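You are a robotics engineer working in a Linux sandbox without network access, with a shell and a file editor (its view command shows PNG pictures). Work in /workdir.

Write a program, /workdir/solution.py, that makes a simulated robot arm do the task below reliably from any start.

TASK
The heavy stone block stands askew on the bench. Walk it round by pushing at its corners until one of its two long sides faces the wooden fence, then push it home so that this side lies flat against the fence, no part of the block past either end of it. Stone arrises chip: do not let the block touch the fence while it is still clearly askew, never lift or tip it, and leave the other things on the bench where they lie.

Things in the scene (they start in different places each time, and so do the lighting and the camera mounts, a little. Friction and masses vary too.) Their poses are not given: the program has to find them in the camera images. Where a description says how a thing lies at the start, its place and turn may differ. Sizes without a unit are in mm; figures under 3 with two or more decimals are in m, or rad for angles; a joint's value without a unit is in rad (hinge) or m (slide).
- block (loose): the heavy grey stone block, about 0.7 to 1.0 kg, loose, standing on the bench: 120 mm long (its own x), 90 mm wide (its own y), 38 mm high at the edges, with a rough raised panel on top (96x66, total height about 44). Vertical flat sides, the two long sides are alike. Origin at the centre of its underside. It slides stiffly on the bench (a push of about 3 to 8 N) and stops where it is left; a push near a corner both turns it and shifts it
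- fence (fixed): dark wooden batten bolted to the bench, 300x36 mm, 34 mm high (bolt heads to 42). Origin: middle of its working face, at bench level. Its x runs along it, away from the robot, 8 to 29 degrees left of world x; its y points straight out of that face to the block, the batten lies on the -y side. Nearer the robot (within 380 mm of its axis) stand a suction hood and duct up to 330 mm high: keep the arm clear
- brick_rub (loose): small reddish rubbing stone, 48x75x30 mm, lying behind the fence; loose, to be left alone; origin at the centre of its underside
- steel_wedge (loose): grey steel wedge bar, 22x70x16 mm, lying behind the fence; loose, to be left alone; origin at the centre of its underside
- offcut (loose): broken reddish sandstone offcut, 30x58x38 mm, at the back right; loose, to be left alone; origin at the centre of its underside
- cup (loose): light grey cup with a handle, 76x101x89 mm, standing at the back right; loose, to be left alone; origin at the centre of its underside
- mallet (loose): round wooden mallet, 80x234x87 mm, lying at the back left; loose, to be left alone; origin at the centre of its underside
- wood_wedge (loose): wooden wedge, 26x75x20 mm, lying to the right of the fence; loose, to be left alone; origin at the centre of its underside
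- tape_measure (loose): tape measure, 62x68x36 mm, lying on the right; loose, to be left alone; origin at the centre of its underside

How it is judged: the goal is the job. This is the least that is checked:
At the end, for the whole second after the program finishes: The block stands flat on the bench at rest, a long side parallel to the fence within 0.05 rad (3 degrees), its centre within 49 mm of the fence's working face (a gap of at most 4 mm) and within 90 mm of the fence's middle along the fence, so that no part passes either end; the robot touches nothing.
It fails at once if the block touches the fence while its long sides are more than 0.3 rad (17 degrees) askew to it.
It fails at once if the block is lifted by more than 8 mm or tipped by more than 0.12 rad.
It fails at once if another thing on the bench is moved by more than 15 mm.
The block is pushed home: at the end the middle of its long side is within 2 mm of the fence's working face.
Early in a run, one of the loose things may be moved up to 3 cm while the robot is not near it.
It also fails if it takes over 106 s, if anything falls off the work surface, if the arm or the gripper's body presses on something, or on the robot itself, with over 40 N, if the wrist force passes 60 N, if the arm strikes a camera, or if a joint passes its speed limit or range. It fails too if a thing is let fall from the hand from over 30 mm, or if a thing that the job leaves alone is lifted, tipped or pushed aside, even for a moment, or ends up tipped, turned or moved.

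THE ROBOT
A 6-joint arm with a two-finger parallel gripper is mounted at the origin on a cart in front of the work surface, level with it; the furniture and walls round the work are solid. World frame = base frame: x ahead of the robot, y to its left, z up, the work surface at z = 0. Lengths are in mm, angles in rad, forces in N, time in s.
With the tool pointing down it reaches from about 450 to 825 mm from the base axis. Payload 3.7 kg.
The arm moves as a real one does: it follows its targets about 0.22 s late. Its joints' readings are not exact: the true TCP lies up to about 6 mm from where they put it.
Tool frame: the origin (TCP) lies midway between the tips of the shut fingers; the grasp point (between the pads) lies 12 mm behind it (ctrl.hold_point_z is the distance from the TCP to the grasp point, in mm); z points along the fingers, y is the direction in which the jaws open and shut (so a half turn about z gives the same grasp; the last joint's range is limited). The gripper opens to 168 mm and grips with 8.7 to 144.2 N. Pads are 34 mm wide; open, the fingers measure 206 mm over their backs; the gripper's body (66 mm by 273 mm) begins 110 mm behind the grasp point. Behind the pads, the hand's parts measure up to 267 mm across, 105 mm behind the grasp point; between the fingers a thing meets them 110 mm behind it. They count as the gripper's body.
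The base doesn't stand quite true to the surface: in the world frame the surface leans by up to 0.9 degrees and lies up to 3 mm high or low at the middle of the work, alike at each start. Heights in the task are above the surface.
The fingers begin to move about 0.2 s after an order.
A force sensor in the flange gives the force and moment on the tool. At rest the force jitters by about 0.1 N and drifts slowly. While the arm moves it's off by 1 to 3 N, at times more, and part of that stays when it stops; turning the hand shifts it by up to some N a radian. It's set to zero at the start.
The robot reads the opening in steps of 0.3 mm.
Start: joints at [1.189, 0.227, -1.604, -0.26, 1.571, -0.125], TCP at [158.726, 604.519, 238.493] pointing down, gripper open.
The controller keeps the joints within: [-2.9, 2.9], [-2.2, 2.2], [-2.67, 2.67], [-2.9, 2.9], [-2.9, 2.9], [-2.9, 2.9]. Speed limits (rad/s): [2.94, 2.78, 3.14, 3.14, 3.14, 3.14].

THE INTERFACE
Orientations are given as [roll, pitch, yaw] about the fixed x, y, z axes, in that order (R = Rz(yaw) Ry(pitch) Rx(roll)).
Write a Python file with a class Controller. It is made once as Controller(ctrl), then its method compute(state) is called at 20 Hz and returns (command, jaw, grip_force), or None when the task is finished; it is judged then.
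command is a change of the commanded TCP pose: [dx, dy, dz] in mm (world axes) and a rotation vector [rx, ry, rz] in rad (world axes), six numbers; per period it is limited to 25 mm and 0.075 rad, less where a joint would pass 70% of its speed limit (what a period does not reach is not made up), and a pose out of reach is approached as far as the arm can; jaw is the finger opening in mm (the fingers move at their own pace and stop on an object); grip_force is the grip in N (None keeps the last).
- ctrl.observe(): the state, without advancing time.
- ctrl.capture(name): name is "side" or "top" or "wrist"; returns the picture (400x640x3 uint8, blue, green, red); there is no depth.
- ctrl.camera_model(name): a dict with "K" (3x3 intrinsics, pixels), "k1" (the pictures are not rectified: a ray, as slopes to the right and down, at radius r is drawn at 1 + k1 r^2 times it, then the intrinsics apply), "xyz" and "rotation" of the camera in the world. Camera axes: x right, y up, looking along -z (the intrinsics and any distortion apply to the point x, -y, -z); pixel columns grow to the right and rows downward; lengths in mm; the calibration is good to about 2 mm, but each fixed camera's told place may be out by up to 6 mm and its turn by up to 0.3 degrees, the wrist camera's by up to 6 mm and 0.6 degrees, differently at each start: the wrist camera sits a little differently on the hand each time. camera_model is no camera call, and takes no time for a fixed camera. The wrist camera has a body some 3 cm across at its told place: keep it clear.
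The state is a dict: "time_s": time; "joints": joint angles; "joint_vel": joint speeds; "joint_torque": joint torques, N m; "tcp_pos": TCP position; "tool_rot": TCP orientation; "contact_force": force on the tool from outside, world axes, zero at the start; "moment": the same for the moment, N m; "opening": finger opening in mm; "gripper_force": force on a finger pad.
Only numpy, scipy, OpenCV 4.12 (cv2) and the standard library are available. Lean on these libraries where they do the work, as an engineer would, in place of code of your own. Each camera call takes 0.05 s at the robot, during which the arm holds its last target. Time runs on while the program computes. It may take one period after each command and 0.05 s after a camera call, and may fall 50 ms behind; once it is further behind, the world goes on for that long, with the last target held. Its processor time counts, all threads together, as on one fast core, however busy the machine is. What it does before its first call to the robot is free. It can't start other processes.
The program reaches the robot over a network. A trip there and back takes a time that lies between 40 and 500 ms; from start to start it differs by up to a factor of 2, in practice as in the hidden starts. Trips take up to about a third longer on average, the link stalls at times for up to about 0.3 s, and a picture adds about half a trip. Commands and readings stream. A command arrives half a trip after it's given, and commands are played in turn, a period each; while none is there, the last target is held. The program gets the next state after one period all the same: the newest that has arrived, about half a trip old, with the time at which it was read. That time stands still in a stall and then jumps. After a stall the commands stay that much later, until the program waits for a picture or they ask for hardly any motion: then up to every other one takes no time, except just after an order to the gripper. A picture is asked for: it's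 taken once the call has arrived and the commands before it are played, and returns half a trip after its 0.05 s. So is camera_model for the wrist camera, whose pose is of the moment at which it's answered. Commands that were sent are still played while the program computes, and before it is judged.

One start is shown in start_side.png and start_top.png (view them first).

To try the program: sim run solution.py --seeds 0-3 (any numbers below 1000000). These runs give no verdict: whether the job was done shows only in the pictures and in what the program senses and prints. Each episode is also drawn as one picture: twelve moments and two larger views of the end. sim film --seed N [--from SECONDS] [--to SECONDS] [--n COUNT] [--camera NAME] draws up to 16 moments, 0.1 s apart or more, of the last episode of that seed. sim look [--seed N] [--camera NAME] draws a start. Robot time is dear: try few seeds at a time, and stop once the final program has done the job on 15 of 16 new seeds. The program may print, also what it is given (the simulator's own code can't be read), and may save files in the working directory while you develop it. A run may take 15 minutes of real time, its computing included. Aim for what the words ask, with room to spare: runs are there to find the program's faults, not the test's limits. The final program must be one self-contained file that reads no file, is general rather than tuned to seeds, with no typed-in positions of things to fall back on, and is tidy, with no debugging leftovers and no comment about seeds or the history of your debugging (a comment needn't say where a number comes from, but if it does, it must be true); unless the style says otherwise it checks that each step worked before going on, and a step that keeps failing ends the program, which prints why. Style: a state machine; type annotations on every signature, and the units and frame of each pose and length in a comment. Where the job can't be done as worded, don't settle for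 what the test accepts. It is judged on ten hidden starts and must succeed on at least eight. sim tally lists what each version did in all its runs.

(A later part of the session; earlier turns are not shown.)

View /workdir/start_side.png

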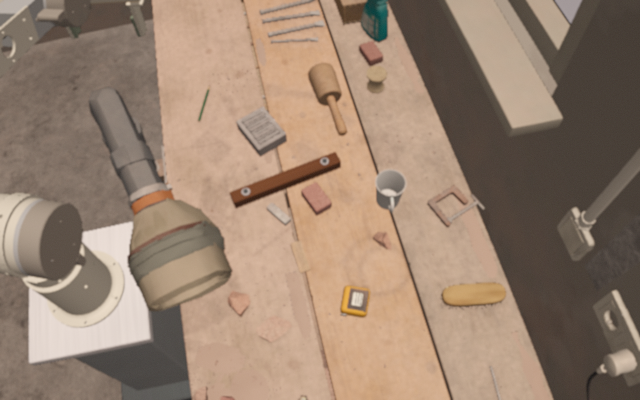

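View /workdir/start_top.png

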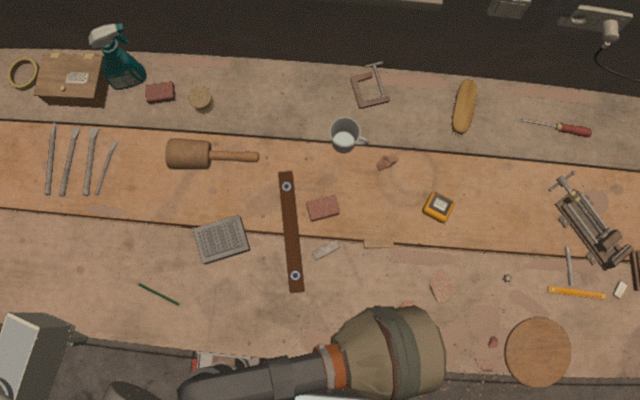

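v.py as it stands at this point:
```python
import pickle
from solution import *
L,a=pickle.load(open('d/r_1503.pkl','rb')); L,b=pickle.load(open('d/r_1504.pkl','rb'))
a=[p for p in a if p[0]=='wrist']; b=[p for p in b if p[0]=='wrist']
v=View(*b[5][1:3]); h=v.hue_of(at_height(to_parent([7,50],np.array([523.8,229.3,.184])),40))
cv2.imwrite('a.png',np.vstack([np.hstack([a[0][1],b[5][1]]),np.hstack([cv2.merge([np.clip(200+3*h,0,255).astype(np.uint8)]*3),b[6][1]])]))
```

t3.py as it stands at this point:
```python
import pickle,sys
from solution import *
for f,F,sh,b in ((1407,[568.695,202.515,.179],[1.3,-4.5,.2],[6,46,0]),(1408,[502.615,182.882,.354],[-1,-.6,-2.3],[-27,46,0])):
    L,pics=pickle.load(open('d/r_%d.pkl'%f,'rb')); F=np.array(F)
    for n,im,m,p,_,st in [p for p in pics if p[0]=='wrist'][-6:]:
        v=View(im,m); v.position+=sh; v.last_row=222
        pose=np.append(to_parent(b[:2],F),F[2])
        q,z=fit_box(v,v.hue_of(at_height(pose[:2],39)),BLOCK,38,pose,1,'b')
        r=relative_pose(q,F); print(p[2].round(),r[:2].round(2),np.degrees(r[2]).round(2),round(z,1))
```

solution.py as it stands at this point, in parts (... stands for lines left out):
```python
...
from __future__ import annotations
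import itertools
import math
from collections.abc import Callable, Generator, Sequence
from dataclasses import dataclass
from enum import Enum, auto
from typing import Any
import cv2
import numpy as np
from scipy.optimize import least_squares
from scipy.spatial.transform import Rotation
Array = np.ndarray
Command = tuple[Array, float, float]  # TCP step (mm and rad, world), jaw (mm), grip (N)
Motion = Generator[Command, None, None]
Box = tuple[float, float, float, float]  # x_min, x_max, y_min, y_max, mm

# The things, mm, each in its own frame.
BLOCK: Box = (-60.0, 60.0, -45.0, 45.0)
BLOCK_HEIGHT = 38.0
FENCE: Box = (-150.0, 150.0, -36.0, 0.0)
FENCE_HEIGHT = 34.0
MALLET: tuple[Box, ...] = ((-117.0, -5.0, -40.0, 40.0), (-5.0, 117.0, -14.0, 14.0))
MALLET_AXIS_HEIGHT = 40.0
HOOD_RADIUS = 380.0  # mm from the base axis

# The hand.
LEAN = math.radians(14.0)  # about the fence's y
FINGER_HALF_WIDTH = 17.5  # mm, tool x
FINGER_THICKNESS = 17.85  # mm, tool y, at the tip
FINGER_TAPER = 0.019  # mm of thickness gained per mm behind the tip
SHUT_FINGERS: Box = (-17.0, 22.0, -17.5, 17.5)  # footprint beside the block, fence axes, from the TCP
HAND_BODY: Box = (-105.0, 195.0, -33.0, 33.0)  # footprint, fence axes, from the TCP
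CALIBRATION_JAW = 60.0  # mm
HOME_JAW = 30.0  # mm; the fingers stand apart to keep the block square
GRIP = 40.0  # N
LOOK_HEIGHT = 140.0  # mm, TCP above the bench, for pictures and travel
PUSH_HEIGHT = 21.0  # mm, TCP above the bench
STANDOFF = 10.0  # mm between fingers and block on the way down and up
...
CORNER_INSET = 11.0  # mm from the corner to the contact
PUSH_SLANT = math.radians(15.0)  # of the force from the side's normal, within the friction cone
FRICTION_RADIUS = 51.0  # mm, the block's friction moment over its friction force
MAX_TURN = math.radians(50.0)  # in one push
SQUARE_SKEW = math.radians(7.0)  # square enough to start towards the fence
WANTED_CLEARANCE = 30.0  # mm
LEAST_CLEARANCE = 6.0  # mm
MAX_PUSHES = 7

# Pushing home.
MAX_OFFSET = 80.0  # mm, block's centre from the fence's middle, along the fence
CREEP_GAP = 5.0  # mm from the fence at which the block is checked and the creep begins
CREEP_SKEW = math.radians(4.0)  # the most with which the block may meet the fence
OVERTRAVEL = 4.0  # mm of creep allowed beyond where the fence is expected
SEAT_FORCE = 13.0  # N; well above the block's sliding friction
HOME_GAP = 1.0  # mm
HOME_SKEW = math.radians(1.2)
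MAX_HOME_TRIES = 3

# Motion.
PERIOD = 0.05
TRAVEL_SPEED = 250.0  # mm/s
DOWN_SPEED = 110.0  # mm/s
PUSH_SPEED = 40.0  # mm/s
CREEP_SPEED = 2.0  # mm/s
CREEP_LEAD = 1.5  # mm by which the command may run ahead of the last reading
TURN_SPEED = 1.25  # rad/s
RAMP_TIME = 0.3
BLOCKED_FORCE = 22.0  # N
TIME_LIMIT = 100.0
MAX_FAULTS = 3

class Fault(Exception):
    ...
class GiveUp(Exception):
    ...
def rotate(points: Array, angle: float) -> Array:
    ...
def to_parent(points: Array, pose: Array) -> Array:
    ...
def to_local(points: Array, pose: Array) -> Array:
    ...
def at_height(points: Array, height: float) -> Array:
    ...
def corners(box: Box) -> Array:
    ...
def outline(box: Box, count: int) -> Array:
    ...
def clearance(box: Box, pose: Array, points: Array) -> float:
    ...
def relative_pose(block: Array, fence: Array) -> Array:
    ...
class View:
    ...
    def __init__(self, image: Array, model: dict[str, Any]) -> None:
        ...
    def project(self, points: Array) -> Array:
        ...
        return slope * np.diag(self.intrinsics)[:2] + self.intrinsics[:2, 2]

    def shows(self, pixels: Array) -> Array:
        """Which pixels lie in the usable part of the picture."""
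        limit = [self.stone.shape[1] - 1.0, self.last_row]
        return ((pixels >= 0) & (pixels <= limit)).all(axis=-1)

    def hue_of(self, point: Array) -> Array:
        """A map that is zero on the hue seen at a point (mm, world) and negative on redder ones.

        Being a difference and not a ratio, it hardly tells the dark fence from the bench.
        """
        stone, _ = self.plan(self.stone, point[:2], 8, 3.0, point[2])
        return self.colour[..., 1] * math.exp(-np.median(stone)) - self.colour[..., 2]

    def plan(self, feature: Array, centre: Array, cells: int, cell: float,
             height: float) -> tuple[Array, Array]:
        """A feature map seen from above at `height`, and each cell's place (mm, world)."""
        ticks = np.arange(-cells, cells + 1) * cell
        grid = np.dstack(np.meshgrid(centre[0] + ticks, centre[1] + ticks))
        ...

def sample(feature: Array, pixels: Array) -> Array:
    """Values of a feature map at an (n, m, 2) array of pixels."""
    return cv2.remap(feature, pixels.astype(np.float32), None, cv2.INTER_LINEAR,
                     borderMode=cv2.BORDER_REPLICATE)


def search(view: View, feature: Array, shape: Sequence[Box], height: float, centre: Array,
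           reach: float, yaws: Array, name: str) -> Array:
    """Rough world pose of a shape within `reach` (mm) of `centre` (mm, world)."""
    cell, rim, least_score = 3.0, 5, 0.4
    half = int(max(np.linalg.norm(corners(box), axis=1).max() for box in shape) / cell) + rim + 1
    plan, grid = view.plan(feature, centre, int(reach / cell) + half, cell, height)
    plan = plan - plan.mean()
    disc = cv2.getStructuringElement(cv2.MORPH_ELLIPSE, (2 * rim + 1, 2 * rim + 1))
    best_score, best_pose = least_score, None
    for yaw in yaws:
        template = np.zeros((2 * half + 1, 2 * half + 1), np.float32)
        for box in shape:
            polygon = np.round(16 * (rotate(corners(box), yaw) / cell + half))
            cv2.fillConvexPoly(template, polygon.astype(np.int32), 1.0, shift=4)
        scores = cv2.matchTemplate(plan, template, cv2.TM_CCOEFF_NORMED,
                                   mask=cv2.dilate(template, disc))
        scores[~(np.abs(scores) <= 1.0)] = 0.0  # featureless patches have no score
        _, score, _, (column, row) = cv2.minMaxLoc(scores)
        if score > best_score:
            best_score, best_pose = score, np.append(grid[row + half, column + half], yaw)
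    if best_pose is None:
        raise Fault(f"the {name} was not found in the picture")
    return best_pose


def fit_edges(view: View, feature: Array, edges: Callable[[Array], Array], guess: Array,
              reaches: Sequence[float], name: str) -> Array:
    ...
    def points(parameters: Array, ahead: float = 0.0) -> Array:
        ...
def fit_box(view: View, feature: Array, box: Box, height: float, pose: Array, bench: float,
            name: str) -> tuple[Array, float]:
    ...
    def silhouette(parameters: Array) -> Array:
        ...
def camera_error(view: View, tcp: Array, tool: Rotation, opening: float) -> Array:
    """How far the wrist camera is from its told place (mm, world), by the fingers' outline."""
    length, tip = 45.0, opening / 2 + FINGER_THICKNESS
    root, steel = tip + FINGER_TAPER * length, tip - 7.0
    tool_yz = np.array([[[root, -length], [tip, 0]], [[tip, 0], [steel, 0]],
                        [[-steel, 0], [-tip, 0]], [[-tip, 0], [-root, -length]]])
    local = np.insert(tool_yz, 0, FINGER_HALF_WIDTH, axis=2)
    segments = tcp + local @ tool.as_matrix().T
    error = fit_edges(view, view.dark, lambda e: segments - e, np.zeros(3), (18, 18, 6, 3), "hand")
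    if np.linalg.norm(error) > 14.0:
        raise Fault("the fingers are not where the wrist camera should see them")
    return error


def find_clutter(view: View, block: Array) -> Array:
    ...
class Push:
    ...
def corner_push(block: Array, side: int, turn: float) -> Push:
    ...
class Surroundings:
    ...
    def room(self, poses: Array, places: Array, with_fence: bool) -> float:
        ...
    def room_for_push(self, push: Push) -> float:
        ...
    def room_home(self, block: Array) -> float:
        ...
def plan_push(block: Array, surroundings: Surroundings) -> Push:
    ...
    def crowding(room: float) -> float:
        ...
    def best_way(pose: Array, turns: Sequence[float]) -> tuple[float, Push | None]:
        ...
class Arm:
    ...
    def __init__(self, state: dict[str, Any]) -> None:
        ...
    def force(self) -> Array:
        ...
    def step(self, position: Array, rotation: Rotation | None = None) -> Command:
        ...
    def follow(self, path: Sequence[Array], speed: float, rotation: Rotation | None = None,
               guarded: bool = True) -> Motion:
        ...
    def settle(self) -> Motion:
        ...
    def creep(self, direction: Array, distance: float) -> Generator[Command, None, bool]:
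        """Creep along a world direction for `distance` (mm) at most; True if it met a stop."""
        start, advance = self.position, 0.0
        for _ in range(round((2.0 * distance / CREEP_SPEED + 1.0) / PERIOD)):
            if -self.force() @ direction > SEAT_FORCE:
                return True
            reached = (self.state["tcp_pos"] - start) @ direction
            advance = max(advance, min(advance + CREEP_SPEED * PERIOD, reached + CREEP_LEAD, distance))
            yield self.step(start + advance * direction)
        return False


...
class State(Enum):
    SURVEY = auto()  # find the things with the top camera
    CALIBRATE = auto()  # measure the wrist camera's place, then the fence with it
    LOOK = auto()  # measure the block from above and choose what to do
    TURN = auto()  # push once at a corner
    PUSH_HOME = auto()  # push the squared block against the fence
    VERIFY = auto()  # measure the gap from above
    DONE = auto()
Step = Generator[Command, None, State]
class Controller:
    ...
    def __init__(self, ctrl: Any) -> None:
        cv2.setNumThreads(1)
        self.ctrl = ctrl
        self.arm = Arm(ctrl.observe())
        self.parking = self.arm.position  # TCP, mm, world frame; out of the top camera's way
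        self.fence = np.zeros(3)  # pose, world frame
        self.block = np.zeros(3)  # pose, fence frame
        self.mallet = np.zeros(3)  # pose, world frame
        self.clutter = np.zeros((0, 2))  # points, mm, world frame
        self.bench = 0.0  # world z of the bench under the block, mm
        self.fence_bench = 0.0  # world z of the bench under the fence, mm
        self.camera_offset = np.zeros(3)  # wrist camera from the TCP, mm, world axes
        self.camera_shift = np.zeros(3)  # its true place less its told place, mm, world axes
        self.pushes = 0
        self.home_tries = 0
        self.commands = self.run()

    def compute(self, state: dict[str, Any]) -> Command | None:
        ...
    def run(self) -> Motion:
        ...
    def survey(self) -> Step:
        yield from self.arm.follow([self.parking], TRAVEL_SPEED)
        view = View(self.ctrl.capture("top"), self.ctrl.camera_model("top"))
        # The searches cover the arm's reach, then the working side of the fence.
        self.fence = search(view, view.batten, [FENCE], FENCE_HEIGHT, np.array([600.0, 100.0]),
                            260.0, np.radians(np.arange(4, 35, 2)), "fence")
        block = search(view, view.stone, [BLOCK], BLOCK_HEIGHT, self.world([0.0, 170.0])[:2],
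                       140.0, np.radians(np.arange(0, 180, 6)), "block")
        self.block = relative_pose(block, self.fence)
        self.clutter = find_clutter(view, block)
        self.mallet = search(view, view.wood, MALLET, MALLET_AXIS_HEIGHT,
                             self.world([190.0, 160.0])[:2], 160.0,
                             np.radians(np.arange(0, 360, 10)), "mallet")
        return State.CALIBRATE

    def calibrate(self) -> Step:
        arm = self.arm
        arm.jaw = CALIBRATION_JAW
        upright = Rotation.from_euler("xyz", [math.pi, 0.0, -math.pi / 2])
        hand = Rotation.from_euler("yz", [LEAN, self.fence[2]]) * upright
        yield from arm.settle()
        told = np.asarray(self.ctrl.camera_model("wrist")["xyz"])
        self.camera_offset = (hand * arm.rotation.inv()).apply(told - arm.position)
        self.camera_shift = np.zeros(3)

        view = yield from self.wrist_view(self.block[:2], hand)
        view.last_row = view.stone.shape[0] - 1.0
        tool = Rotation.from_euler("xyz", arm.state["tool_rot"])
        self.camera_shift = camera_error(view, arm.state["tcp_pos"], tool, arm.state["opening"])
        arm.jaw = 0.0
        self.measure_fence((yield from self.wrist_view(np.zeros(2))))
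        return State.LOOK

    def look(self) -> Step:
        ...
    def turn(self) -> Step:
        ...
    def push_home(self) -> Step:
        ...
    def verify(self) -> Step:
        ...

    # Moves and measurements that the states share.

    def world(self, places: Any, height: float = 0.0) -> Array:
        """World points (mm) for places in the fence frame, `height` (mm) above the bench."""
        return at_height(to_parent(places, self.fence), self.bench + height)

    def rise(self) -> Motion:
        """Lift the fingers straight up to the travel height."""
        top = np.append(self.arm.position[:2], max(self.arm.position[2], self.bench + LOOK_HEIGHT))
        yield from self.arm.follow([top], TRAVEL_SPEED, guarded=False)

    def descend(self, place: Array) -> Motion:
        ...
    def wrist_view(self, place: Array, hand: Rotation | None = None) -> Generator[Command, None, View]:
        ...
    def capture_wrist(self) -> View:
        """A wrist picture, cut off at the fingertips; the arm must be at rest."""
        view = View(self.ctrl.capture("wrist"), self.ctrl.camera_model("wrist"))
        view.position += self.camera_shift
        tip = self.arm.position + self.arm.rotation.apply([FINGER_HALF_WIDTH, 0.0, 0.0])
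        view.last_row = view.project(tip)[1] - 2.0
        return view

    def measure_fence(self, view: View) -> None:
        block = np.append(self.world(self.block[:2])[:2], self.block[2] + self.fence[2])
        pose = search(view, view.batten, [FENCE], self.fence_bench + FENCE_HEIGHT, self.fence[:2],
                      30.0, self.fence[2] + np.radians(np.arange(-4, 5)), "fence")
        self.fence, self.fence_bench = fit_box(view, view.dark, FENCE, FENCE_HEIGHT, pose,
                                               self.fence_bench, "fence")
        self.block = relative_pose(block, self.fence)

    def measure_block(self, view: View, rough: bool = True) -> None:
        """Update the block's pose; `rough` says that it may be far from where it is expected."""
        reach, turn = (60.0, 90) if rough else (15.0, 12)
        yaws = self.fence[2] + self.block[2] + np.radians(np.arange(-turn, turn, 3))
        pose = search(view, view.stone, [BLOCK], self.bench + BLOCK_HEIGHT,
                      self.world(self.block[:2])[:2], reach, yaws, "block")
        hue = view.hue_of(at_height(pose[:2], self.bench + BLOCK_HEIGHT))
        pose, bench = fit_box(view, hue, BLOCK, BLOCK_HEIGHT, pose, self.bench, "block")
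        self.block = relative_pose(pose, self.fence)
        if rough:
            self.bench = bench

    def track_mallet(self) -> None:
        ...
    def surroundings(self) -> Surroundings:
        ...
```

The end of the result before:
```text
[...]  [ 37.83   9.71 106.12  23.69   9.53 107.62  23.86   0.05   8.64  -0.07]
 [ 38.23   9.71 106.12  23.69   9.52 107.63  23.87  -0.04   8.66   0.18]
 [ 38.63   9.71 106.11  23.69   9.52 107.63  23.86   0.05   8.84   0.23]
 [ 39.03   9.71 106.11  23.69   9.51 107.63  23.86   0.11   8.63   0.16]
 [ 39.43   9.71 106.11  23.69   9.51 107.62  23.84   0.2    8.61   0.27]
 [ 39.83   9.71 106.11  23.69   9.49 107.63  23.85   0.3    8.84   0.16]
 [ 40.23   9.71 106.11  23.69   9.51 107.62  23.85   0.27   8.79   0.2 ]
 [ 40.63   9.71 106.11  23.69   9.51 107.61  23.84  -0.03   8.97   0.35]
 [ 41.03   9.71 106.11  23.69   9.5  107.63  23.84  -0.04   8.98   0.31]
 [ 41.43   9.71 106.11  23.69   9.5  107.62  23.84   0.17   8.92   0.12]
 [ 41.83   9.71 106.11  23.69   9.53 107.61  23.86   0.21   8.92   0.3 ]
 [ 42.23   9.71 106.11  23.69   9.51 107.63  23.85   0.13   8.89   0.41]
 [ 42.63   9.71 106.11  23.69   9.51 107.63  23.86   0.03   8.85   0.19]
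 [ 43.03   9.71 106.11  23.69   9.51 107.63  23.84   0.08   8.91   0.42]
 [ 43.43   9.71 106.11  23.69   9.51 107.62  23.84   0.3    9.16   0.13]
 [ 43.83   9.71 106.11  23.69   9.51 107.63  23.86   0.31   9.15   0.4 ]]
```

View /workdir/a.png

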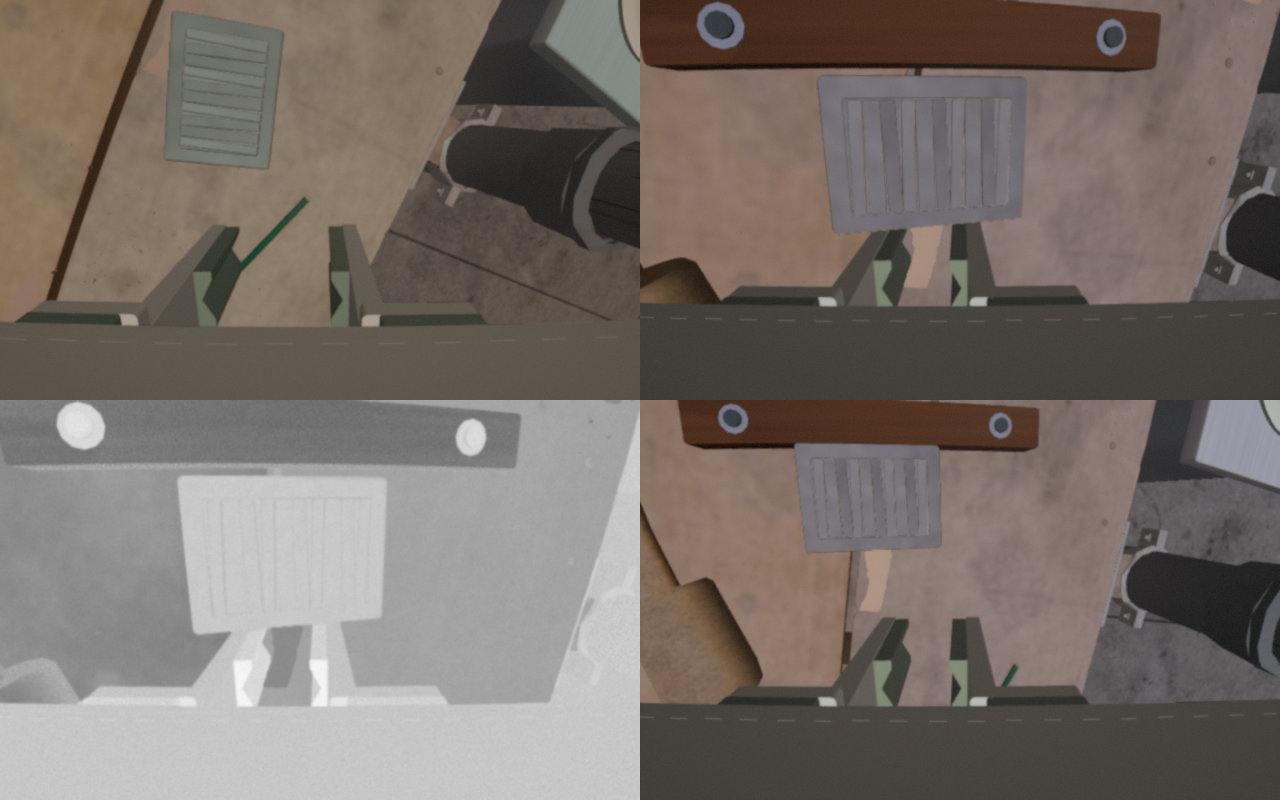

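```bash
cd /workdir; python3 - <<'E'
s=open('solution.py').read()
def R(a,b):
    global s
    assert s.count(a)==1,a
    s=s.replace(a,b)
R("SEAT_FORCE = 13.0","SEAT_FORCE = 14.0")
R("CREEP_SPEED = 2.0","CREEP_SPEED = 3.5")
R("CREEP_LEAD = 1.5  # mm by which the command may run ahead of the last reading","CREEP_LEAD = 4.5  # mm the command may run ahead of the reading; caps the force at about 5 N/mm")
R("OVERTRAVEL = 4.0","OVERTRAVEL = 7.0")
R("round((2.0 * distance / CREEP_SPEED + 1.0) / PERIOD)","round((distance / CREEP_SPEED + 2.0) / PERIOD)")
R('''    def hue_of(self, point: Array) -> Array:
        """A map that is zero on the hue seen at a point (mm, world) and negative on redder ones.

        Being a difference and not a ratio, it hardly tells the dark fence from the bench.
        """
        stone, _ = self.plan(self.stone, point[:2], 8, 3.0, point[2])
        return self.colour[..., 1] * math.exp(-np.median(stone)) - self.colour[..., 2]
''','''    def hue_at(self, pixel: Array) -> Array:
        """A map that is zero on the hue round a pixel and negative on redder ones.

        Being a difference and not a ratio, it makes little of the dark fence's edges.
        """
        patch = cv2.getRectSubPix(self.stone, (31, 31), (float(pixel[0]), float(pixel[1])))
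        return self.colour[..., 1] * math.exp(-np.median(patch)) - self.colour[..., 2]
''')
R('''    error = fit_edges(view, view.dark, lambda e: segments - e, np.zeros(3), (18, 18, 6, 3), "hand")
''','''    rows, columns = view.stone.shape
    grey = view.hue_at(np.array([columns / 2, rows - 20]))  # the gripper's body fills the last rows
    error = fit_edges(view, grey, lambda e: segments - e, np.zeros(3), (18, 18, 6, 3), "hand")
''')
R('''        view = yield from self.wrist_view(self.block[:2], hand)
        view.last_row = view.stone.shape[0] - 1.0
''','''        # From just beyond the block, the fingers are seen against the bench and not the floor.
        view = yield from self.wrist_view(self.block[:2] + [70.0, 0.0], hand)
''')
R('''cut off at the fingertips''','''cut off short of the gripper's body''')
R('''        tip = self.arm.position + self.arm.rotation.apply([FINGER_HALF_WIDTH, 0.0, 0.0])
        view.last_row = view.project(tip)[1] - 2.0
''','''        root = self.arm.position + self.arm.rotation.apply([FINGER_HALF_WIDTH, 0.0, -70.0])
        view.last_row = view.project(root)[1]
''')
a=s.index("        reach, turn = (60.0, 90)"); b=s.index("        self.block = relative_pose(pose, self.fence)")
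s=s[:a]+'''        pose, top = self.block_in_world(), self.bench + BLOCK_HEIGHT
        if rough:
            pose = search(view, view.stone, [BLOCK], top, pose[:2], 60.0,
                          np.radians(np.arange(0, 180, 6)), "block")
        hue = view.hue_at(view.project(at_height(pose[:2], top)))
        pose = search(view, hue, [BLOCK], top, pose[:2], 18.0,
                      pose[2] + np.radians(np.arange(-12, 13, 2)), "block")
        pose, bench = fit_box(view, hue, BLOCK, BLOCK_HEIGHT, pose, self.bench, "block")
'''+s[b:]
R("        block = np.append(self.world(self.block[:2])[:2], self.block[2] + self.fence[2])\n",'''        """Update the fence's pose, and with it the frame in which the block's is kept."""
        block = self.block_in_world()
''')
R('''    def rise(self)''','''    def block_in_world(self) -> Array:
        """The block's pose in the world frame."""
        return np.append(to_parent(self.block[:2], self.fence), self.block[2] + self.fence[2])

    def rise(self)''')
open('solution.py','w').write(s)
E
cat > t3.py <<'E'
import pickle,sys,glob
from solution import *
def mk(p):
    v=View(p[1],p[2]); st=p[5]; R=Rotation.from_euler('xyz',st['tool_rot'])
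    v.last_row=v.project(st['tcp_pos']+R.apply([17.5,0,-70]))[1]; return v,st,R
for f in sorted(glob.glob('d/r_*')):
    L,pics=pickle.load(open(f,'rb')); p=[p for p in pics if p[0]=='wrist'][0]
    v,st,R=mk(p)
    try: print(f,camera_error(v,st['tcp_pos'],R,st['opening']).round(1),round(v.last_row))
    except Fault as e: print(f,e)
for f,F,sh,b in ((1407,[568.695,202.515,.179],[1.3,-4.5,.2],[6,46,0]),(1504,[523.789,229.285,.184],[.6,.4,4.4],[6,50,0]),(1502,[552.342,166.345,.158],[.9,-3.7,-2.1],[9,50,0])):
    L,pics=pickle.load(open('d/r_%d.pkl'%f,'rb'))
    for p in [p for p in pics if p[0]=='wrist'][-6:-2]:
        v,st,R=mk(p); v.position+=sh
        c=Controller.__new__(Controller); c.fence=np.array(F); c.block=np.array(b,float); c.bench=c.fence_bench=2.
        c.measure_block(v,p[3][2]>100); print(p[3][2].round(),c.block[:2].round(2),np.degrees(c.block[2]).round(2),round(c.bench,1))
E
python3 t3.py
```

```text
d/r_1407.pkl [ 1.4 -4.7  0.6] 269
d/r_1408.pkl [-0.8 -0.9 -2. ] 270
d/r_1502.pkl [ 1.  -3.9 -1.9] 270
d/r_1503.pkl the fingers are not where the wrist camera should see them
d/r_1504.pkl [0.6 0.2 4.6] 269
d/r_1505.pkl [0.4 4.  2.1] 269
22.0 [ 7.71 50.47] -0.6 2.0
141.0 [ 6.62 45.58] -0.47 1.6
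22.0 [ 7.69 45.14] -0.43 2.0
141.0 [ 6.42 45.37] -0.21 1.5
24.0 [ 7.13 50.39] -0.34 2.0
143.0 [ 6.96 44.76] -0.1 2.4
23.0 [ 6.95 43.69] -0.07 2.0
142.0 [ 6.91 44.7 ] 0.02 2.3
24.0 [ 7.34 50.45] -0.98 2.0
143.0 [ 7.89 45.72] -0.79 3.1
24.0 [ 7.24 44.91] -0.83 2.0
143.0 [ 7.81 45.63] -0.6 3.0
```

```bash
cd /workdir; cat > v.py <<'E'
import pickle
import solution as S
from solution import *
L,a=pickle.load(open('d/r_1503.pkl','rb')); p=[p for p in a if p[0]=='wrist'][0]
v=View(*p[1:3]); st=p[5]; R=Rotation.from_euler('xyz',st['tool_rot']); print(st['opening'])
f=S.fit_edges; im=cv2.resize(cv2.merge([np.clip(200+5*v.hue_at([320,380]),0,255).astype(np.uint8)]*3),None,fx=5,fy=5)
def g(view,feat,edges,gu,re,n):
    for k in (0,1,2,4):
        try: e=f(view,feat,edges,gu,re[:k],n) if k else gu
        except Fault as x: print(k,x); continue
        print(k,e)
        for s in edges(e):
            q=((view.project(s)+.5)*5).astype(int); cv2.line(im,q[0],q[1],(0,0,255) if k else (0,255,0),1)
    return gu
S.fit_edges=g; camera_error(v,st['tcp_pos'],R,st['opening'])
cv2.imwrite('a.png',im[900:1600,700:2200])
E
python3 v.py
```

View /workdir/a.png

```text
59.976
0 [0. 0. 0.]
1 [ 9.05491136 -9.94984365 22.00243535]
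2 the hand's outline does not fit the picture
4 [  8.47724463 -10.04414596  20.00778584]
```

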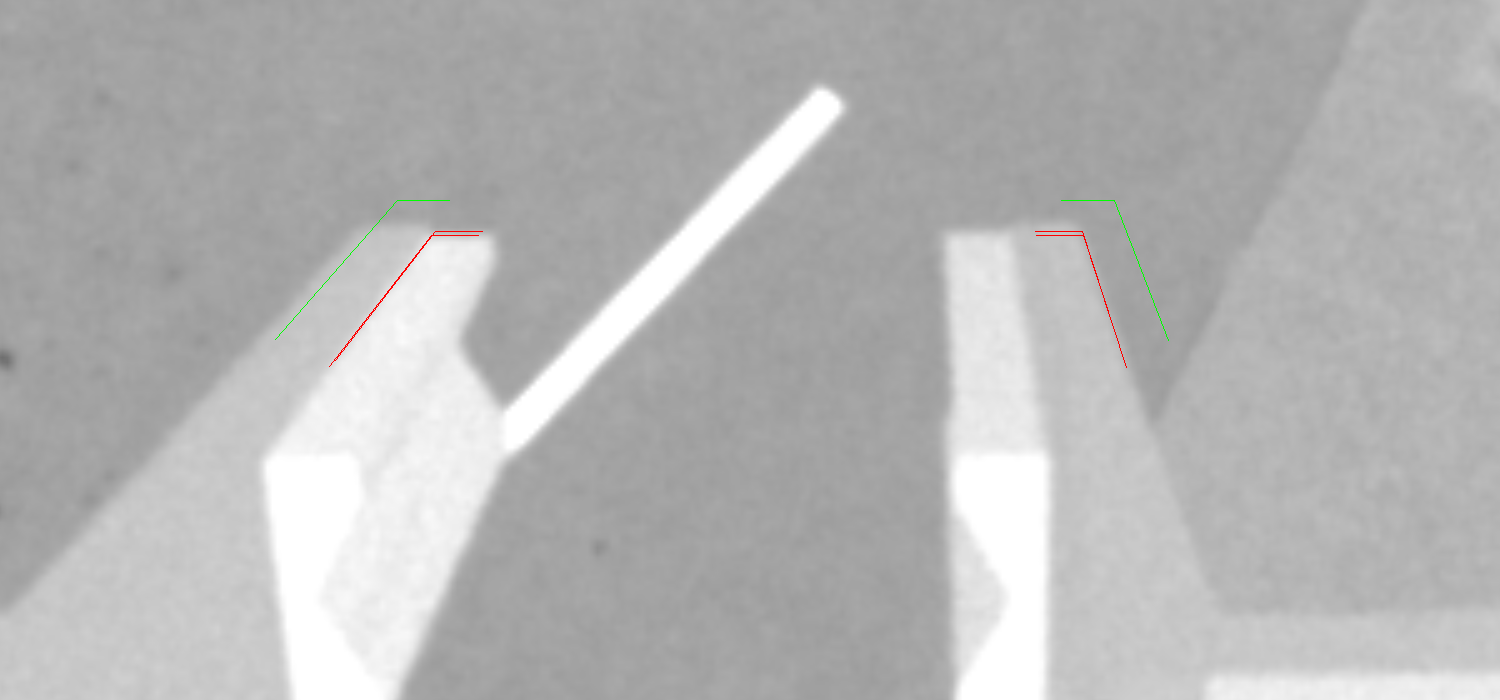

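```bash
cd /workdir; python3 - <<'E'
s=open('solution.py').read()
s=s.replace('''is zero on the hue round a pixel and negative on redder ones.''','''is zero on the hue round a pixel, and on greener ones, and negative on redder.''')
s=s.replace('''        return self.colour[..., 1] * math.exp(-np.median(patch)) - self.colour[..., 2]''','''        return np.minimum(self.colour[..., 1] * math.exp(-np.median(patch)) - self.colour[..., 2], 0)''')
open('solution.py','w').write(s)
E
python3 t3.py; mkdir -p old; mv d/r_* old/; cat solution.py dbg.txt > dbg.py; sim run dbg.py --seeds 1,6-8 | grep -v "Block at"
```

```text
d/r_1407.pkl [ 1.4 -4.7  0.7] 269
d/r_1408.pkl [-0.8 -0.9 -2. ] 270
d/r_1502.pkl [ 0.9 -3.8 -2. ] 270
d/r_1503.pkl [-3.  -4.7 -0.2] 269
d/r_1504.pkl [0.6 0.3 4.5] 269
d/r_1505.pkl [0.4 4.  2.2] 269
22.0 [ 7.72 50.47] -0.61 2.0
141.0 [ 6.62 45.58] -0.47 1.6
22.0 [ 7.68 45.15] -0.44 2.0
141.0 [ 6.42 45.37] -0.21 1.5
24.0 [ 7.11 50.39] -0.34 2.0
143.0 [ 6.96 44.76] -0.1 2.4
23.0 [ 6.96 43.68] -0.06 2.0
142.0 [ 6.89 44.71] 0.05 2.3
24.0 [ 7.35 50.46] -0.98 2.0
143.0 [ 7.89 45.72] -0.79 3.1
24.0 [ 7.24 44.94] -0.84 2.0
143.0 [ 7.81 45.63] -0.6 3.0
seed 1: ran (54.36 s, 1.77 s of it while the program computed)
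  peaks (forces smoothed over 0.04 s; joint_speed as a share of its limit): {'wrist_N': 17.26, 'joint_speed': 0.31}
  printed:
    CALIBRATE failed: the fence's outline does not fit the picture
       t 21.3 [-10.  162.9] 79.96 bench 1.6 2.8 shift [-2.6 -4.9  0.6] F [5.36177e+02 2.39055e+02 4.85000e-01] M [717. 396.   5.]
       plan [-20. 127.] room 54 from [61. 71.] to skew 40
       t 30.6 [-20.7 133.6] 37.98 bench 1.3 2.8 shift [-2.6 -4.9  0.6] F [5.36177e+02 2.39055e+02 4.85000e-01] M [723. 375.   5.]
       plan [ -5. 110.] room 61 from [-11.  83.] to skew 0
       t 39.1 [ -8.4 112.2] -2.15 bench 1.7 2.8 shift [-2.6 -4.9  0.6] F [5.36177e+02 2.39055e+02 4.85000e-01] M [723. 372.   5.]
       t 45.2 [-6.6 50.2] 0.28 bench 1.7 2.8 shift [-2.6 -4.9  0.6] F [5.36177e+02 2.39055e+02 4.85000e-01] M [723. 372.   5.]
       t 52.0 [-6.5 44.9] 0.19 bench 1.7 2.9 shift [-2.6 -4.9  0.6] F [5.36198e+02 2.39108e+02 4.85000e-01] M [723. 372.   5.]
    Home: gap -0.1 mm, 0.2 degrees askew, -6 mm from the fence's middle
       file 1682
seed 6: ran (43.73 s, 1.38 s of it while the program computed)
  peaks (forces smoothed over 0.04 s; joint_speed as a share of its limit): {'wrist_N': 18.25, 'joint_speed': 0.34}
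  printed:
       t 10.3 [ 23.7 169.3] 71.03 bench 3.6 2.6 shift [ 0.4 -1.1 -4.7] F [5.73649e+02 2.49961e+02 2.83000e-01] M [706. 426.   5.]
       plan [ -1. 179.] room 53 from [ 44. -78.] to skew 36
       t 19.7 [  3.5 179. ] 33.55 bench 3.2 2.6 shift [ 0.4 -1.1 -4.7] F [5.73649e+02 2.49961e+02 2.83000e-01] M [721. 423.   5.]
       plan [ 17. 157.] room 61 from [-6. 82.] to skew 0
       t 27.9 [ 13.7 159.6] -1.47 bench 3.3 2.6 shift [ 0.4 -1.1 -4.7] F [5.73649e+02 2.49961e+02 2.83000e-01] M [721. 423.   5.]
       t 34.9 [14.5 50.1] -0.16 bench 3.3 2.6 shift [ 0.4 -1.1 -4.7] F [5.73649e+02 2.49961e+02 2.83000e-01] M [721. 423.   5.]
       t 41.5 [14.6 44.7] 0.04 bench 3.3 2.5 shift [ 0.4 -1.1 -4.7] F [5.73545e+02 2.50183e+02 2.84000e-01] M [721. 423.   5.]
    Home: gap -0.3 mm, 0.0 degrees askew, 15 mm from the fence's middle
       file 1684
seed 7: ran (40.71 s, 1.34 s of it while the program computed)
  peaks (forces smoothed over 0.04 s; joint_speed as a share of its limit): {'wrist_N': 18.54, 'joint_speed': 0.32}
  printed:
       t 10.0 [ -9.8 176.4] -54.37 bench 4.0 2.4 shift [-1.8 -2.  -0.8] F [5.13036e+02 2.80555e+02 2.34000e-01] M [746. 391.   5.]
       plan [ 10. 151.] room 49 from [-85.  46.] to skew -19
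       t 18.7 [ 11.  155.9] -16.57 bench 3.6 2.4 shift [-1.8 -2.  -0.8] F [5.13036e+02 2.80555e+02 2.34000e-01] M [746. 382.   5.]
       plan [  6. 144.] room 69 from [-17.  75.] to skew 0
       t 25.6 [  8.2 146.3] 0.2 bench 3.4 2.4 shift [-1.8 -2.  -0.8] F [5.13036e+02 2.80555e+02 2.34000e-01] M [746. 382.   5.]
       t 32.2 [ 9.1 50.1] 0.75 bench 3.4 2.4 shift [-1.8 -2.  -0.8] F [5.13036e+02 2.80555e+02 2.34000e-01] M [746. 382.   5.]
       t 38.5 [ 8.2 44.8] 0.26 bench 3.4 2.3 shift [-1.8 -2.  -0.8] F [5.12944e+02 2.80780e+02 2.34000e-01] M [746. 382.   5.]
    Home: gap -0.2 mm, 0.3 degrees askew, 8 mm from the fence's middle
       file 1683
seed 8: ran (39.91 s, 1.33 s of it while the program computed)
  peaks (forces smoothed over 0.04 s; joint_speed as a share of its limit): {'wrist_N': 16.88, 'joint_speed': 0.31}
  printed:
       t 9.4 [ 17.6 162.3] 75.9 bench -1.6 2.2 shift [-1.8 -2.8 -0.8] F [5.24924e+02 2.40307e+02 4.22000e-01] M [711. 374.   5.]
       plan [ -0. 121.] room 54 from [65. 67.] to skew 27
       t 18.8 [ -1.5 127.1] 23.33 bench -2.1 2.2 shift [-1.8 -2.8 -0.8] F [5.24924e+02 2.40307e+02 4.22000e-01] M [711. 362.   5.]
       plan [  7. 111.] room 62 from [ 5. 78.] to skew 0
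       t 26.1 [  4.  112.9] -1.4 bench -1.7 2.2 shift [-1.8 -2.8 -0.8] F [5.24924e+02 2.40307e+02 4.22000e-01] M [711. 362.   5.]
       t 31.6 [ 5.3 50.4] -0.55 bench -1.7 2.2 shift [-1.8 -2.8 -0.8] F [5.24924e+02 2.40307e+02 4.22000e-01] M [711. 362.   5.]
       t 37.8 [ 4.6 45.1] -0.08 bench -1.7 2.2 shift [-1.8 -2.8 -0.8] F [5.24822e+02 2.40426e+02 4.22000e-01] M [711. 362.   5.]
    Home: gap 0.1 mm, -0.1 degrees askew, 5 mm from the fence's middle
       file 1685
seed 1 drawn, picture: /workdir/pics/film_31_1.png
seed 6 drawn, picture: /workdir/pics/film_31_6.png
seed 7 drawn, picture: /workdir/pics/film_31_7.png
seed 8 drawn, picture: /workdir/pics/film_31_8.png
4 run
```

```bash
cd /workdir; cat > v.py <<'E'
import pickle
import solution as S
from solution import *
ls=S.least_squares; last=[]
def spy(*a,**k):
    r=ls(*a,**k); last.append(r); return r
S.least_squares=spy
out=[]
for f,i,kind,pose in ((1682,1,'F',[536,239,.485]),(1682,3,'F',[536,239,.485]),(1685,2,'B',np.append(to_parent([17.6,162.3],np.array([524.9,240.3,.422])),.422+1.325)),(1685,1,'F',[524.9,240.3,.422])):
    L,a=pickle.load(open('d/r_%d.pkl'%f,'rb')); p=[p for p in a if p[0]=='wrist'][i]
    v=View(*p[1:3]); v.position+=[-2,-4,0]; pose=np.array(pose); last.clear()
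    box,h,ft=(FENCE,34,v.dark) if kind=='F' else (BLOCK,38,v.hue_at(v.project(at_height(pose[:2],38))))
    try: print(fit_box(v,ft,box,h,pose,0,kind))
    except Fault as e: print(e)
    x=last[-1].x; print(x); print(last[-1].fun.reshape(-1,4).T.round(1) if len(last[-1].fun)==96 else last[-1].fun.round(1))
    im=cv2.resize(np.clip(p[1]*1.6,0,255).astype(np.uint8),None,fx=3,fy=3,interpolation=cv2.INTER_CUBIC)
    for q in (v.project(at_height(to_parent(outline(box,10),x),h+x[3]))+.5)*3: cv2.circle(im,q.astype(int),2,(0,255,0),-1)
    out.append(im[:540 if kind=='B' else 400,:1400])
cv2.imwrite('a.png',np.vstack(out))
E
python3 v.py
```

View /workdir/a.png

```text
(array([5.36891434e+02, 2.39692672e+02, 4.84591042e-01]), 2.2145039620305527)
[5.36891434e+02 2.39692672e+02 4.84591042e-01 2.21450396e+00]
[[ 0.   0.   0.1  0.1 -0.2 -0.2 -0.2 -0.2 -0.3 -0.3 -0.8  0.1  0.1 -0.
  -0.1 -0.  -0.1 -0.4 -0.  -0.3 -0.1 -0.5 -0.3  0.2]
 [ 0.5  0.2  0.   0.2  0.   0.  -0.1  0.2 -0.1 -0.1 -0.1 -0.1  0.  -0.2
   0.   0.  -0.2  0.2 -0.1 -0.1  0.  -0.1  0.   0.3]
 [ 0.  -0.1 -0.1 -0.2 -0.2 -0.2 -0.1 -0.2  0.  -0.1  0.  -0.2 -3.   0.
   0.  -0.2  0.  -0.3 -0.3  0.1 -0.1 -0.4 -0.1  0.1]
 [ 0.2 -0.3 -0.1 -0.1 -0.1 -0.  -0.   0.1 -0.1 -0.1 -0.  -0.   0.1  0.1
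   0.1  0.2  0.2 -0.  -0.  -0.  -0.   0.1  0.1  0.2]]
(array([5.36821970e+02, 2.40012573e+02, 4.84663412e-01]), 2.192889921295749)
[5.36821970e+02 2.40012573e+02 4.84663412e-01 2.19288992e+00]
[[-0.4  0.1  0.   0.   0.  -0.1  0.3  0.3  0.   0.  -0.1  0.   0.  -0.2
   0.   0.1 -0.1  0.1 -0.2 -0.1 -0.1 -0.1 -0.1 -0.1]
 [ 0.   0.2 -0.1  0.   0.3  0.   0.  -0.1  0.2  0.2 -0.1  0.2  0.  -0.1
   0.2 -0.1  0.  -0.2  0.   0.  -0.2  0.  -0.2 -0.1]
 [-0.  -0.1 -0.2 -0.1 -0.2  0.1  0.1  0.  -0.1 -0.1 -0.1 -0.2 -0.2  0.
  -0.2  0.1  0.1 -0.1 -0.1  0.3  0.   0.   0.1  0.1]
 [ 0.4 -0.1 -0.1  0.   0.   0.1 -0.1 -0.1  0.   0.   0.   0.1  0.1 -0.2
  -0.2 -0.1 -0.1 -0.1  0.   0.   0.1  0.1  0.3  0.4]]
(array([474.43417191, 394.44675242,   1.7457708 ]), -0.7840489600014589)
[474.43417191 394.44675242   1.7457708   -0.78404896]
[[-0.6 -0.6 -0.5 -0.3 -0.5 -0.2 -0.7 -1.8 -3.1 -3.2  0.6  0.5  0.2  0.4
  -0.1  0.1  0.4  0.2  0.2  0.   0.4 -0.2  0.2 -0. ]
 [ 0.3  0.7  0.3 -0.1  0.2  0.1  0.2  0.3 -0.  -0.3 -0.   0.1  0.1  0.1
   0.  -0.1  0.  -0.2 -0.6 -0.2 -0.1 -0.2 -0.1 -0.3]
 [-0.6  0.2 -0.4  0.3 -0.2 -0.5  0.  -0.2  0.  -0.3  0.3 -0.2  0.1  0.2
   0.3 -0.   0.2 -0.   0.1  0.   0.  -0.2 -0.2  0. ]
 [-0.   0.1  0.2  0.3  0.3  0.1  0.3  0.3  0.5 -0.1  0.   0.2  0.4 -0.6
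  -0.7 -0.7 -0.9 -0.7 -0.8 -0.5 -0.5 -1.3  0.5  1.1]]
(array([5.24768344e+02, 2.39082357e+02, 4.21630839e-01]), 2.9446376196027337)
[5.24768344e+02 2.39082357e+02 4.21630839e-01 2.94463762e+00]
[[-0.3 -0.   0.1 -0.1 -0.3 -0.   0.1 -0.1 -0.   0.1 -0.  -0.9  0.2  0.2
  -0.1 -0.1 -0.1 -0.1 -0.1 -0.1 -0.3  0.1 -0.   0.1]
 [ 0.2  0.3  0.2  0.2 -0.1  0.2  0.2 -0.1  0.2 -0.1 -0.1  0.  -0.1 -0.1
  -0.2  0.   0.   0.2  0.   0.  -0.2  0.  -0.2 -0.2]
 [-0.1 -0.1  0.   0.1 -0.2  0.  -0.2 -0.1  0.1 -0.1  0.  -0.5  0.3  0.1
  -0.1  0.1  0.  -0.1 -0.2 -0.2 -0.4  0.1  0.   0. ]
 [ 0.1 -0.1 -0.1 -0.1 -0.1  0.   0.   0.1 -0.1 -0.1  0.   0.   0.   0.1
   0.1  0.3  0.3 -0.1 -0.1 -0.1  0.   0.   0.   0.1]]
```

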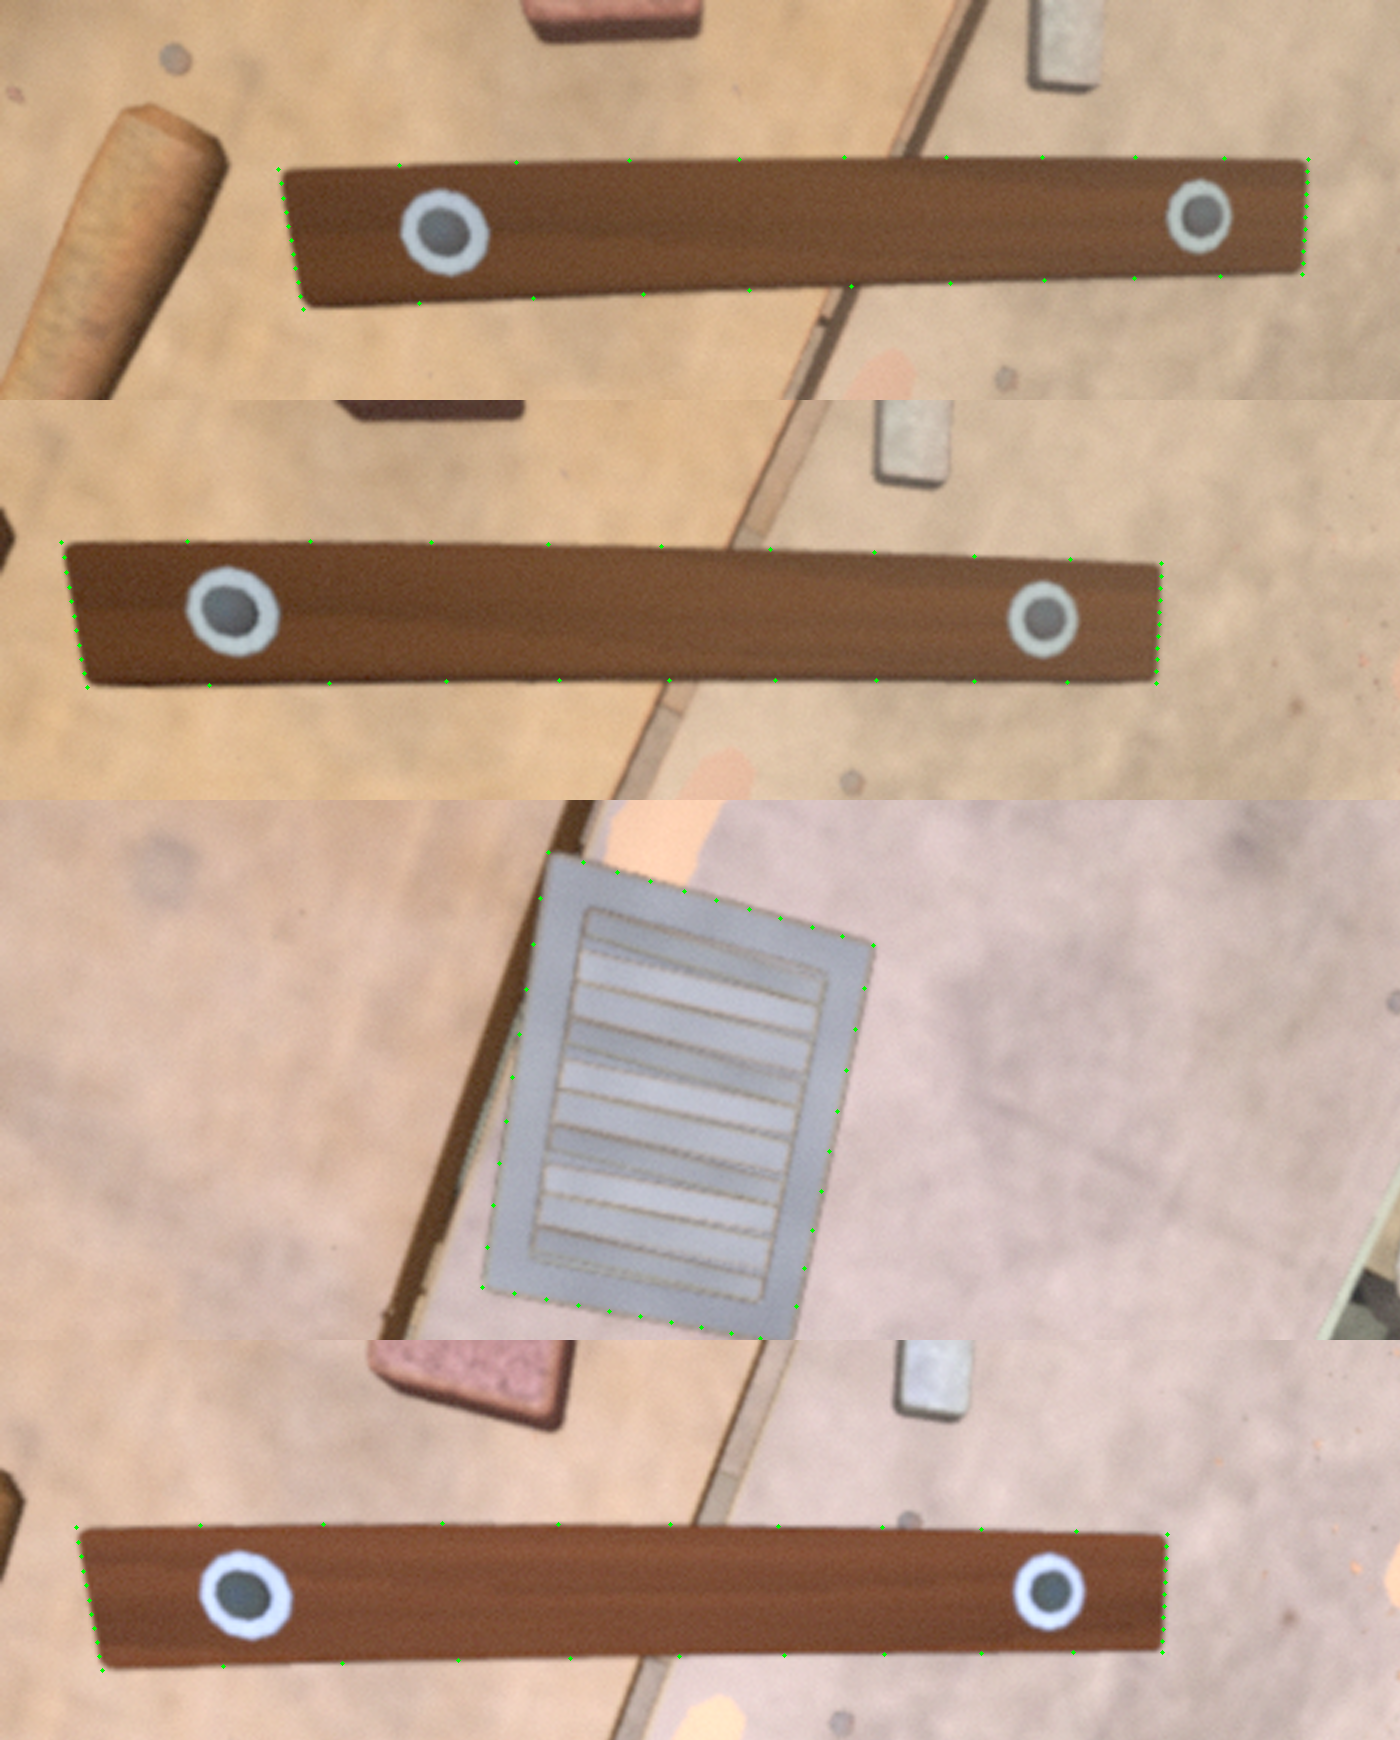

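```bash
cd /workdir; python3 - <<'E'
s=open('solution.py').read()
def R(a,b):
    global s
    assert s.count(a)==1,a
    s=s.replace(a,b)
R("FENCE_HEIGHT = 34.0\n","FENCE_HEIGHT = 34.0\nFENCE_BOLTS: tuple[Box, ...] = ((-126.0, -94.0, -34.0, -2.0), (94.0, 126.0, -34.0, -2.0))\n")
a=s.index("def search("); b=s.index("        scores[~(np.abs")
s=s[:a]+'''def search(view: View, feature: Array, shape: Sequence[Box], height: float, centre: Array,
           reach: float, yaws: Array, name: str, ignored: Sequence[Box] = ()) -> Array:
    """Rough world pose of a shape within `reach` (mm) of `centre` (mm, world)."""
    cell, rim, least_score = 3.0, 5, 0.4  # mm, cells, correlation
    half = int(max(np.linalg.norm(corners(box), axis=1).max() for box in shape) / cell) + rim + 1

    def draw(boxes: Sequence[Box], yaw: float) -> Array:
        picture = np.zeros((2 * half + 1, 2 * half + 1), np.float32)
        for box in boxes:
            polygon = np.round(16 * (rotate(corners(box), yaw) / cell + half))
            cv2.fillConvexPoly(picture, polygon.astype(np.int32), 1.0, shift=4)
        return picture

    plan, grid = view.plan(feature, centre, int(reach / cell) + half, cell, height)
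    plan = plan - plan.mean()
    disc = cv2.getStructuringElement(cv2.MORPH_ELLIPSE, (2 * rim + 1, 2 * rim + 1))
    best_score, best_pose = least_score, None
    for yaw in yaws:
        template = draw(shape, yaw)
        mask = cv2.dilate(template, disc) - draw(ignored, yaw) > 0
        scores = cv2.matchTemplate(plan, template, cv2.TM_CCOEFF_NORMED, mask=mask.astype(np.float32))
'''+s[b:]
R('''np.radians(np.arange(4, 35, 2)), "fence")''','''np.radians(np.arange(4, 35)), "fence", FENCE_BOLTS)''')
R('''np.radians(np.arange(-4, 5)), "fence")
        self.fence, self.fence_bench = fit_box(view, view.dark, FENCE, FENCE_HEIGHT, pose,
                                               self.fence_bench, "fence")''','''np.radians(np.arange(-4, 5)), "fence", FENCE_BOLTS)
        self.fence, self.bench = fit_box(view, view.dark, FENCE, FENCE_HEIGHT, pose, self.bench,
                                         "fence")''')
R("self.fence_bench + FENCE_HEIGHT","self.bench + FENCE_HEIGHT")
R('''        self.bench = 0.0  # world z of the bench under the block, mm
        self.fence_bench = 0.0''','''        self.bench = 0.0''')
R("pose, bench = fit_box(view, hue","pose, _ = fit_box(view, hue")
R('''        if rough:
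            self.bench = bench
''','')
R('''        """Update the fence's pose, and with it the frame in which the block's is kept."""''','''        """Update the bench's height and the fence's pose, in whose frame the block's is kept."""''')
R("30.0, self.fence[2] + np","40.0, self.fence[2] + np")
open('solution.py','w').write(s)
E
sed -i "s/'bench %.1f %.1f'%(s.bench,s.fence_bench)/'bench %.1f'%s.bench/; s/'F',s.fence.round(3),'M',s.mallet.round()/'F',s.fence[:2].round(),'M',s.mallet[:2].round()/" dbg.txt
cat > t4.py <<'E'
import pickle,glob
from solution import *
mm=cv2.minMaxLoc; sc=[]
def spy(a):
    r=mm(a); sc.append(r[1]); return r
cv2.minMaxLoc=spy
P=[pickle.load(open(f,'rb'))['top'] for f in sorted(glob.glob('d/p*.pkl'))]
for f in sorted(glob.glob('d/r_*')+glob.glob('old/r_*')): P+=[p[1:3] for p in pickle.load(open(f,'rb'))[1] if p[0]=='top']
for p in P:
    v=View(*p); o=[]
    for ig in ((),FENCE_BOLTS):
        sc.clear(); F=search(v,v.batten,[FENCE],34,np.array([600,100.]),260,np.radians(np.arange(4,35,1 if ig else 2)),'',ig); o.append((F,max(sc)))
    G,_=fit_box(v,v.dark,FENCE,34,F,0,'')
    print('%.2f %.2f'%(o[0][1],o[1][1]),to_local(o[0][0][:2],G).round(),to_local(F[:2],G).round(),end=' ; ')
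E
python3 t4.py
```

```text
0.68 0.87 [ 0. -0.] [ 0. -0.] ; 0.62 0.85 [ 1. -1.] [ 1. -1.] ; 0.64 0.84 [-1.  1.] [ 2. -1.] ; 0.68 0.85 [-1. -0.] [-1. -0.] ; 0.68 0.88 [ 1. -0.] [ 1. -0.] ; 0.71 0.89 [ 1. -1.] [ 1. -1.] ; 0.71 0.88 [-1.  0.] [-1.  0.] ; 0.67 0.86 [ 1. -1.] [ 1. -1.] ; 0.68 0.87 [ 0. -1.] [ 0. -1.] ; 0.68 0.87 [ 2. -1.] [ 2. -1.] ; 0.65 0.87 [ 0. -1.] [ 0. -1.] ; 0.66 0.88 [-1. -0.] [ 2. -1.] ; 0.69 0.86 [-1. -0.] [-1. -0.] ; 0.69 0.89 [1. 0.] [1. 0.] ; 0.67 0.86 [1. 1.] [1. 1.] ; 0.72 0.89 [ 3. -1.] [ 3. -1.] ; 0.65 0.84 [-1.  0.] [ 1. -0.] ; 0.70 0.89 [ 1. -1.] [ 1. -1.] ; 0.73 0.88 [-1. -1.] [-1. -1.] ; 0.71 0.87 [1. 0.] [1. 0.] ; 0.65 0.84 [51. -3.] [ 2. -1.] ; 0.64 0.84 [-1.  1.] [ 2. -1.] ; 0.71 0.89 [ 1. -1.] [ 1. -1.] ; 0.68 0.88 [ 1. -0.] [ 1. -0.] ; 0.71 0.88 [-1.  0.] [-1.  0.] ; 0.69 0.86 [ 0. -0.] [ 0. -0.] ; 0.68 0.85 [-1. -0.] [-1. -0.] ; 0.62 0.84 [ 1. -1.] [ 1. -1.] ; 0.65 0.84 [51. -3.] [ 2. -1.] ; 0.64 0.84 [-1.  1.] [ 2. -1.] ; 0.65 0.84 [-1.  1.] [ 2. -1.] ; 0.65 0.84 [51. -3.] [ 2. -1.] ; 0.73 0.88 [-1. -1.] [-1. -1.] ; 0.71 0.87 [1. 0.] [1. 0.] ;
```

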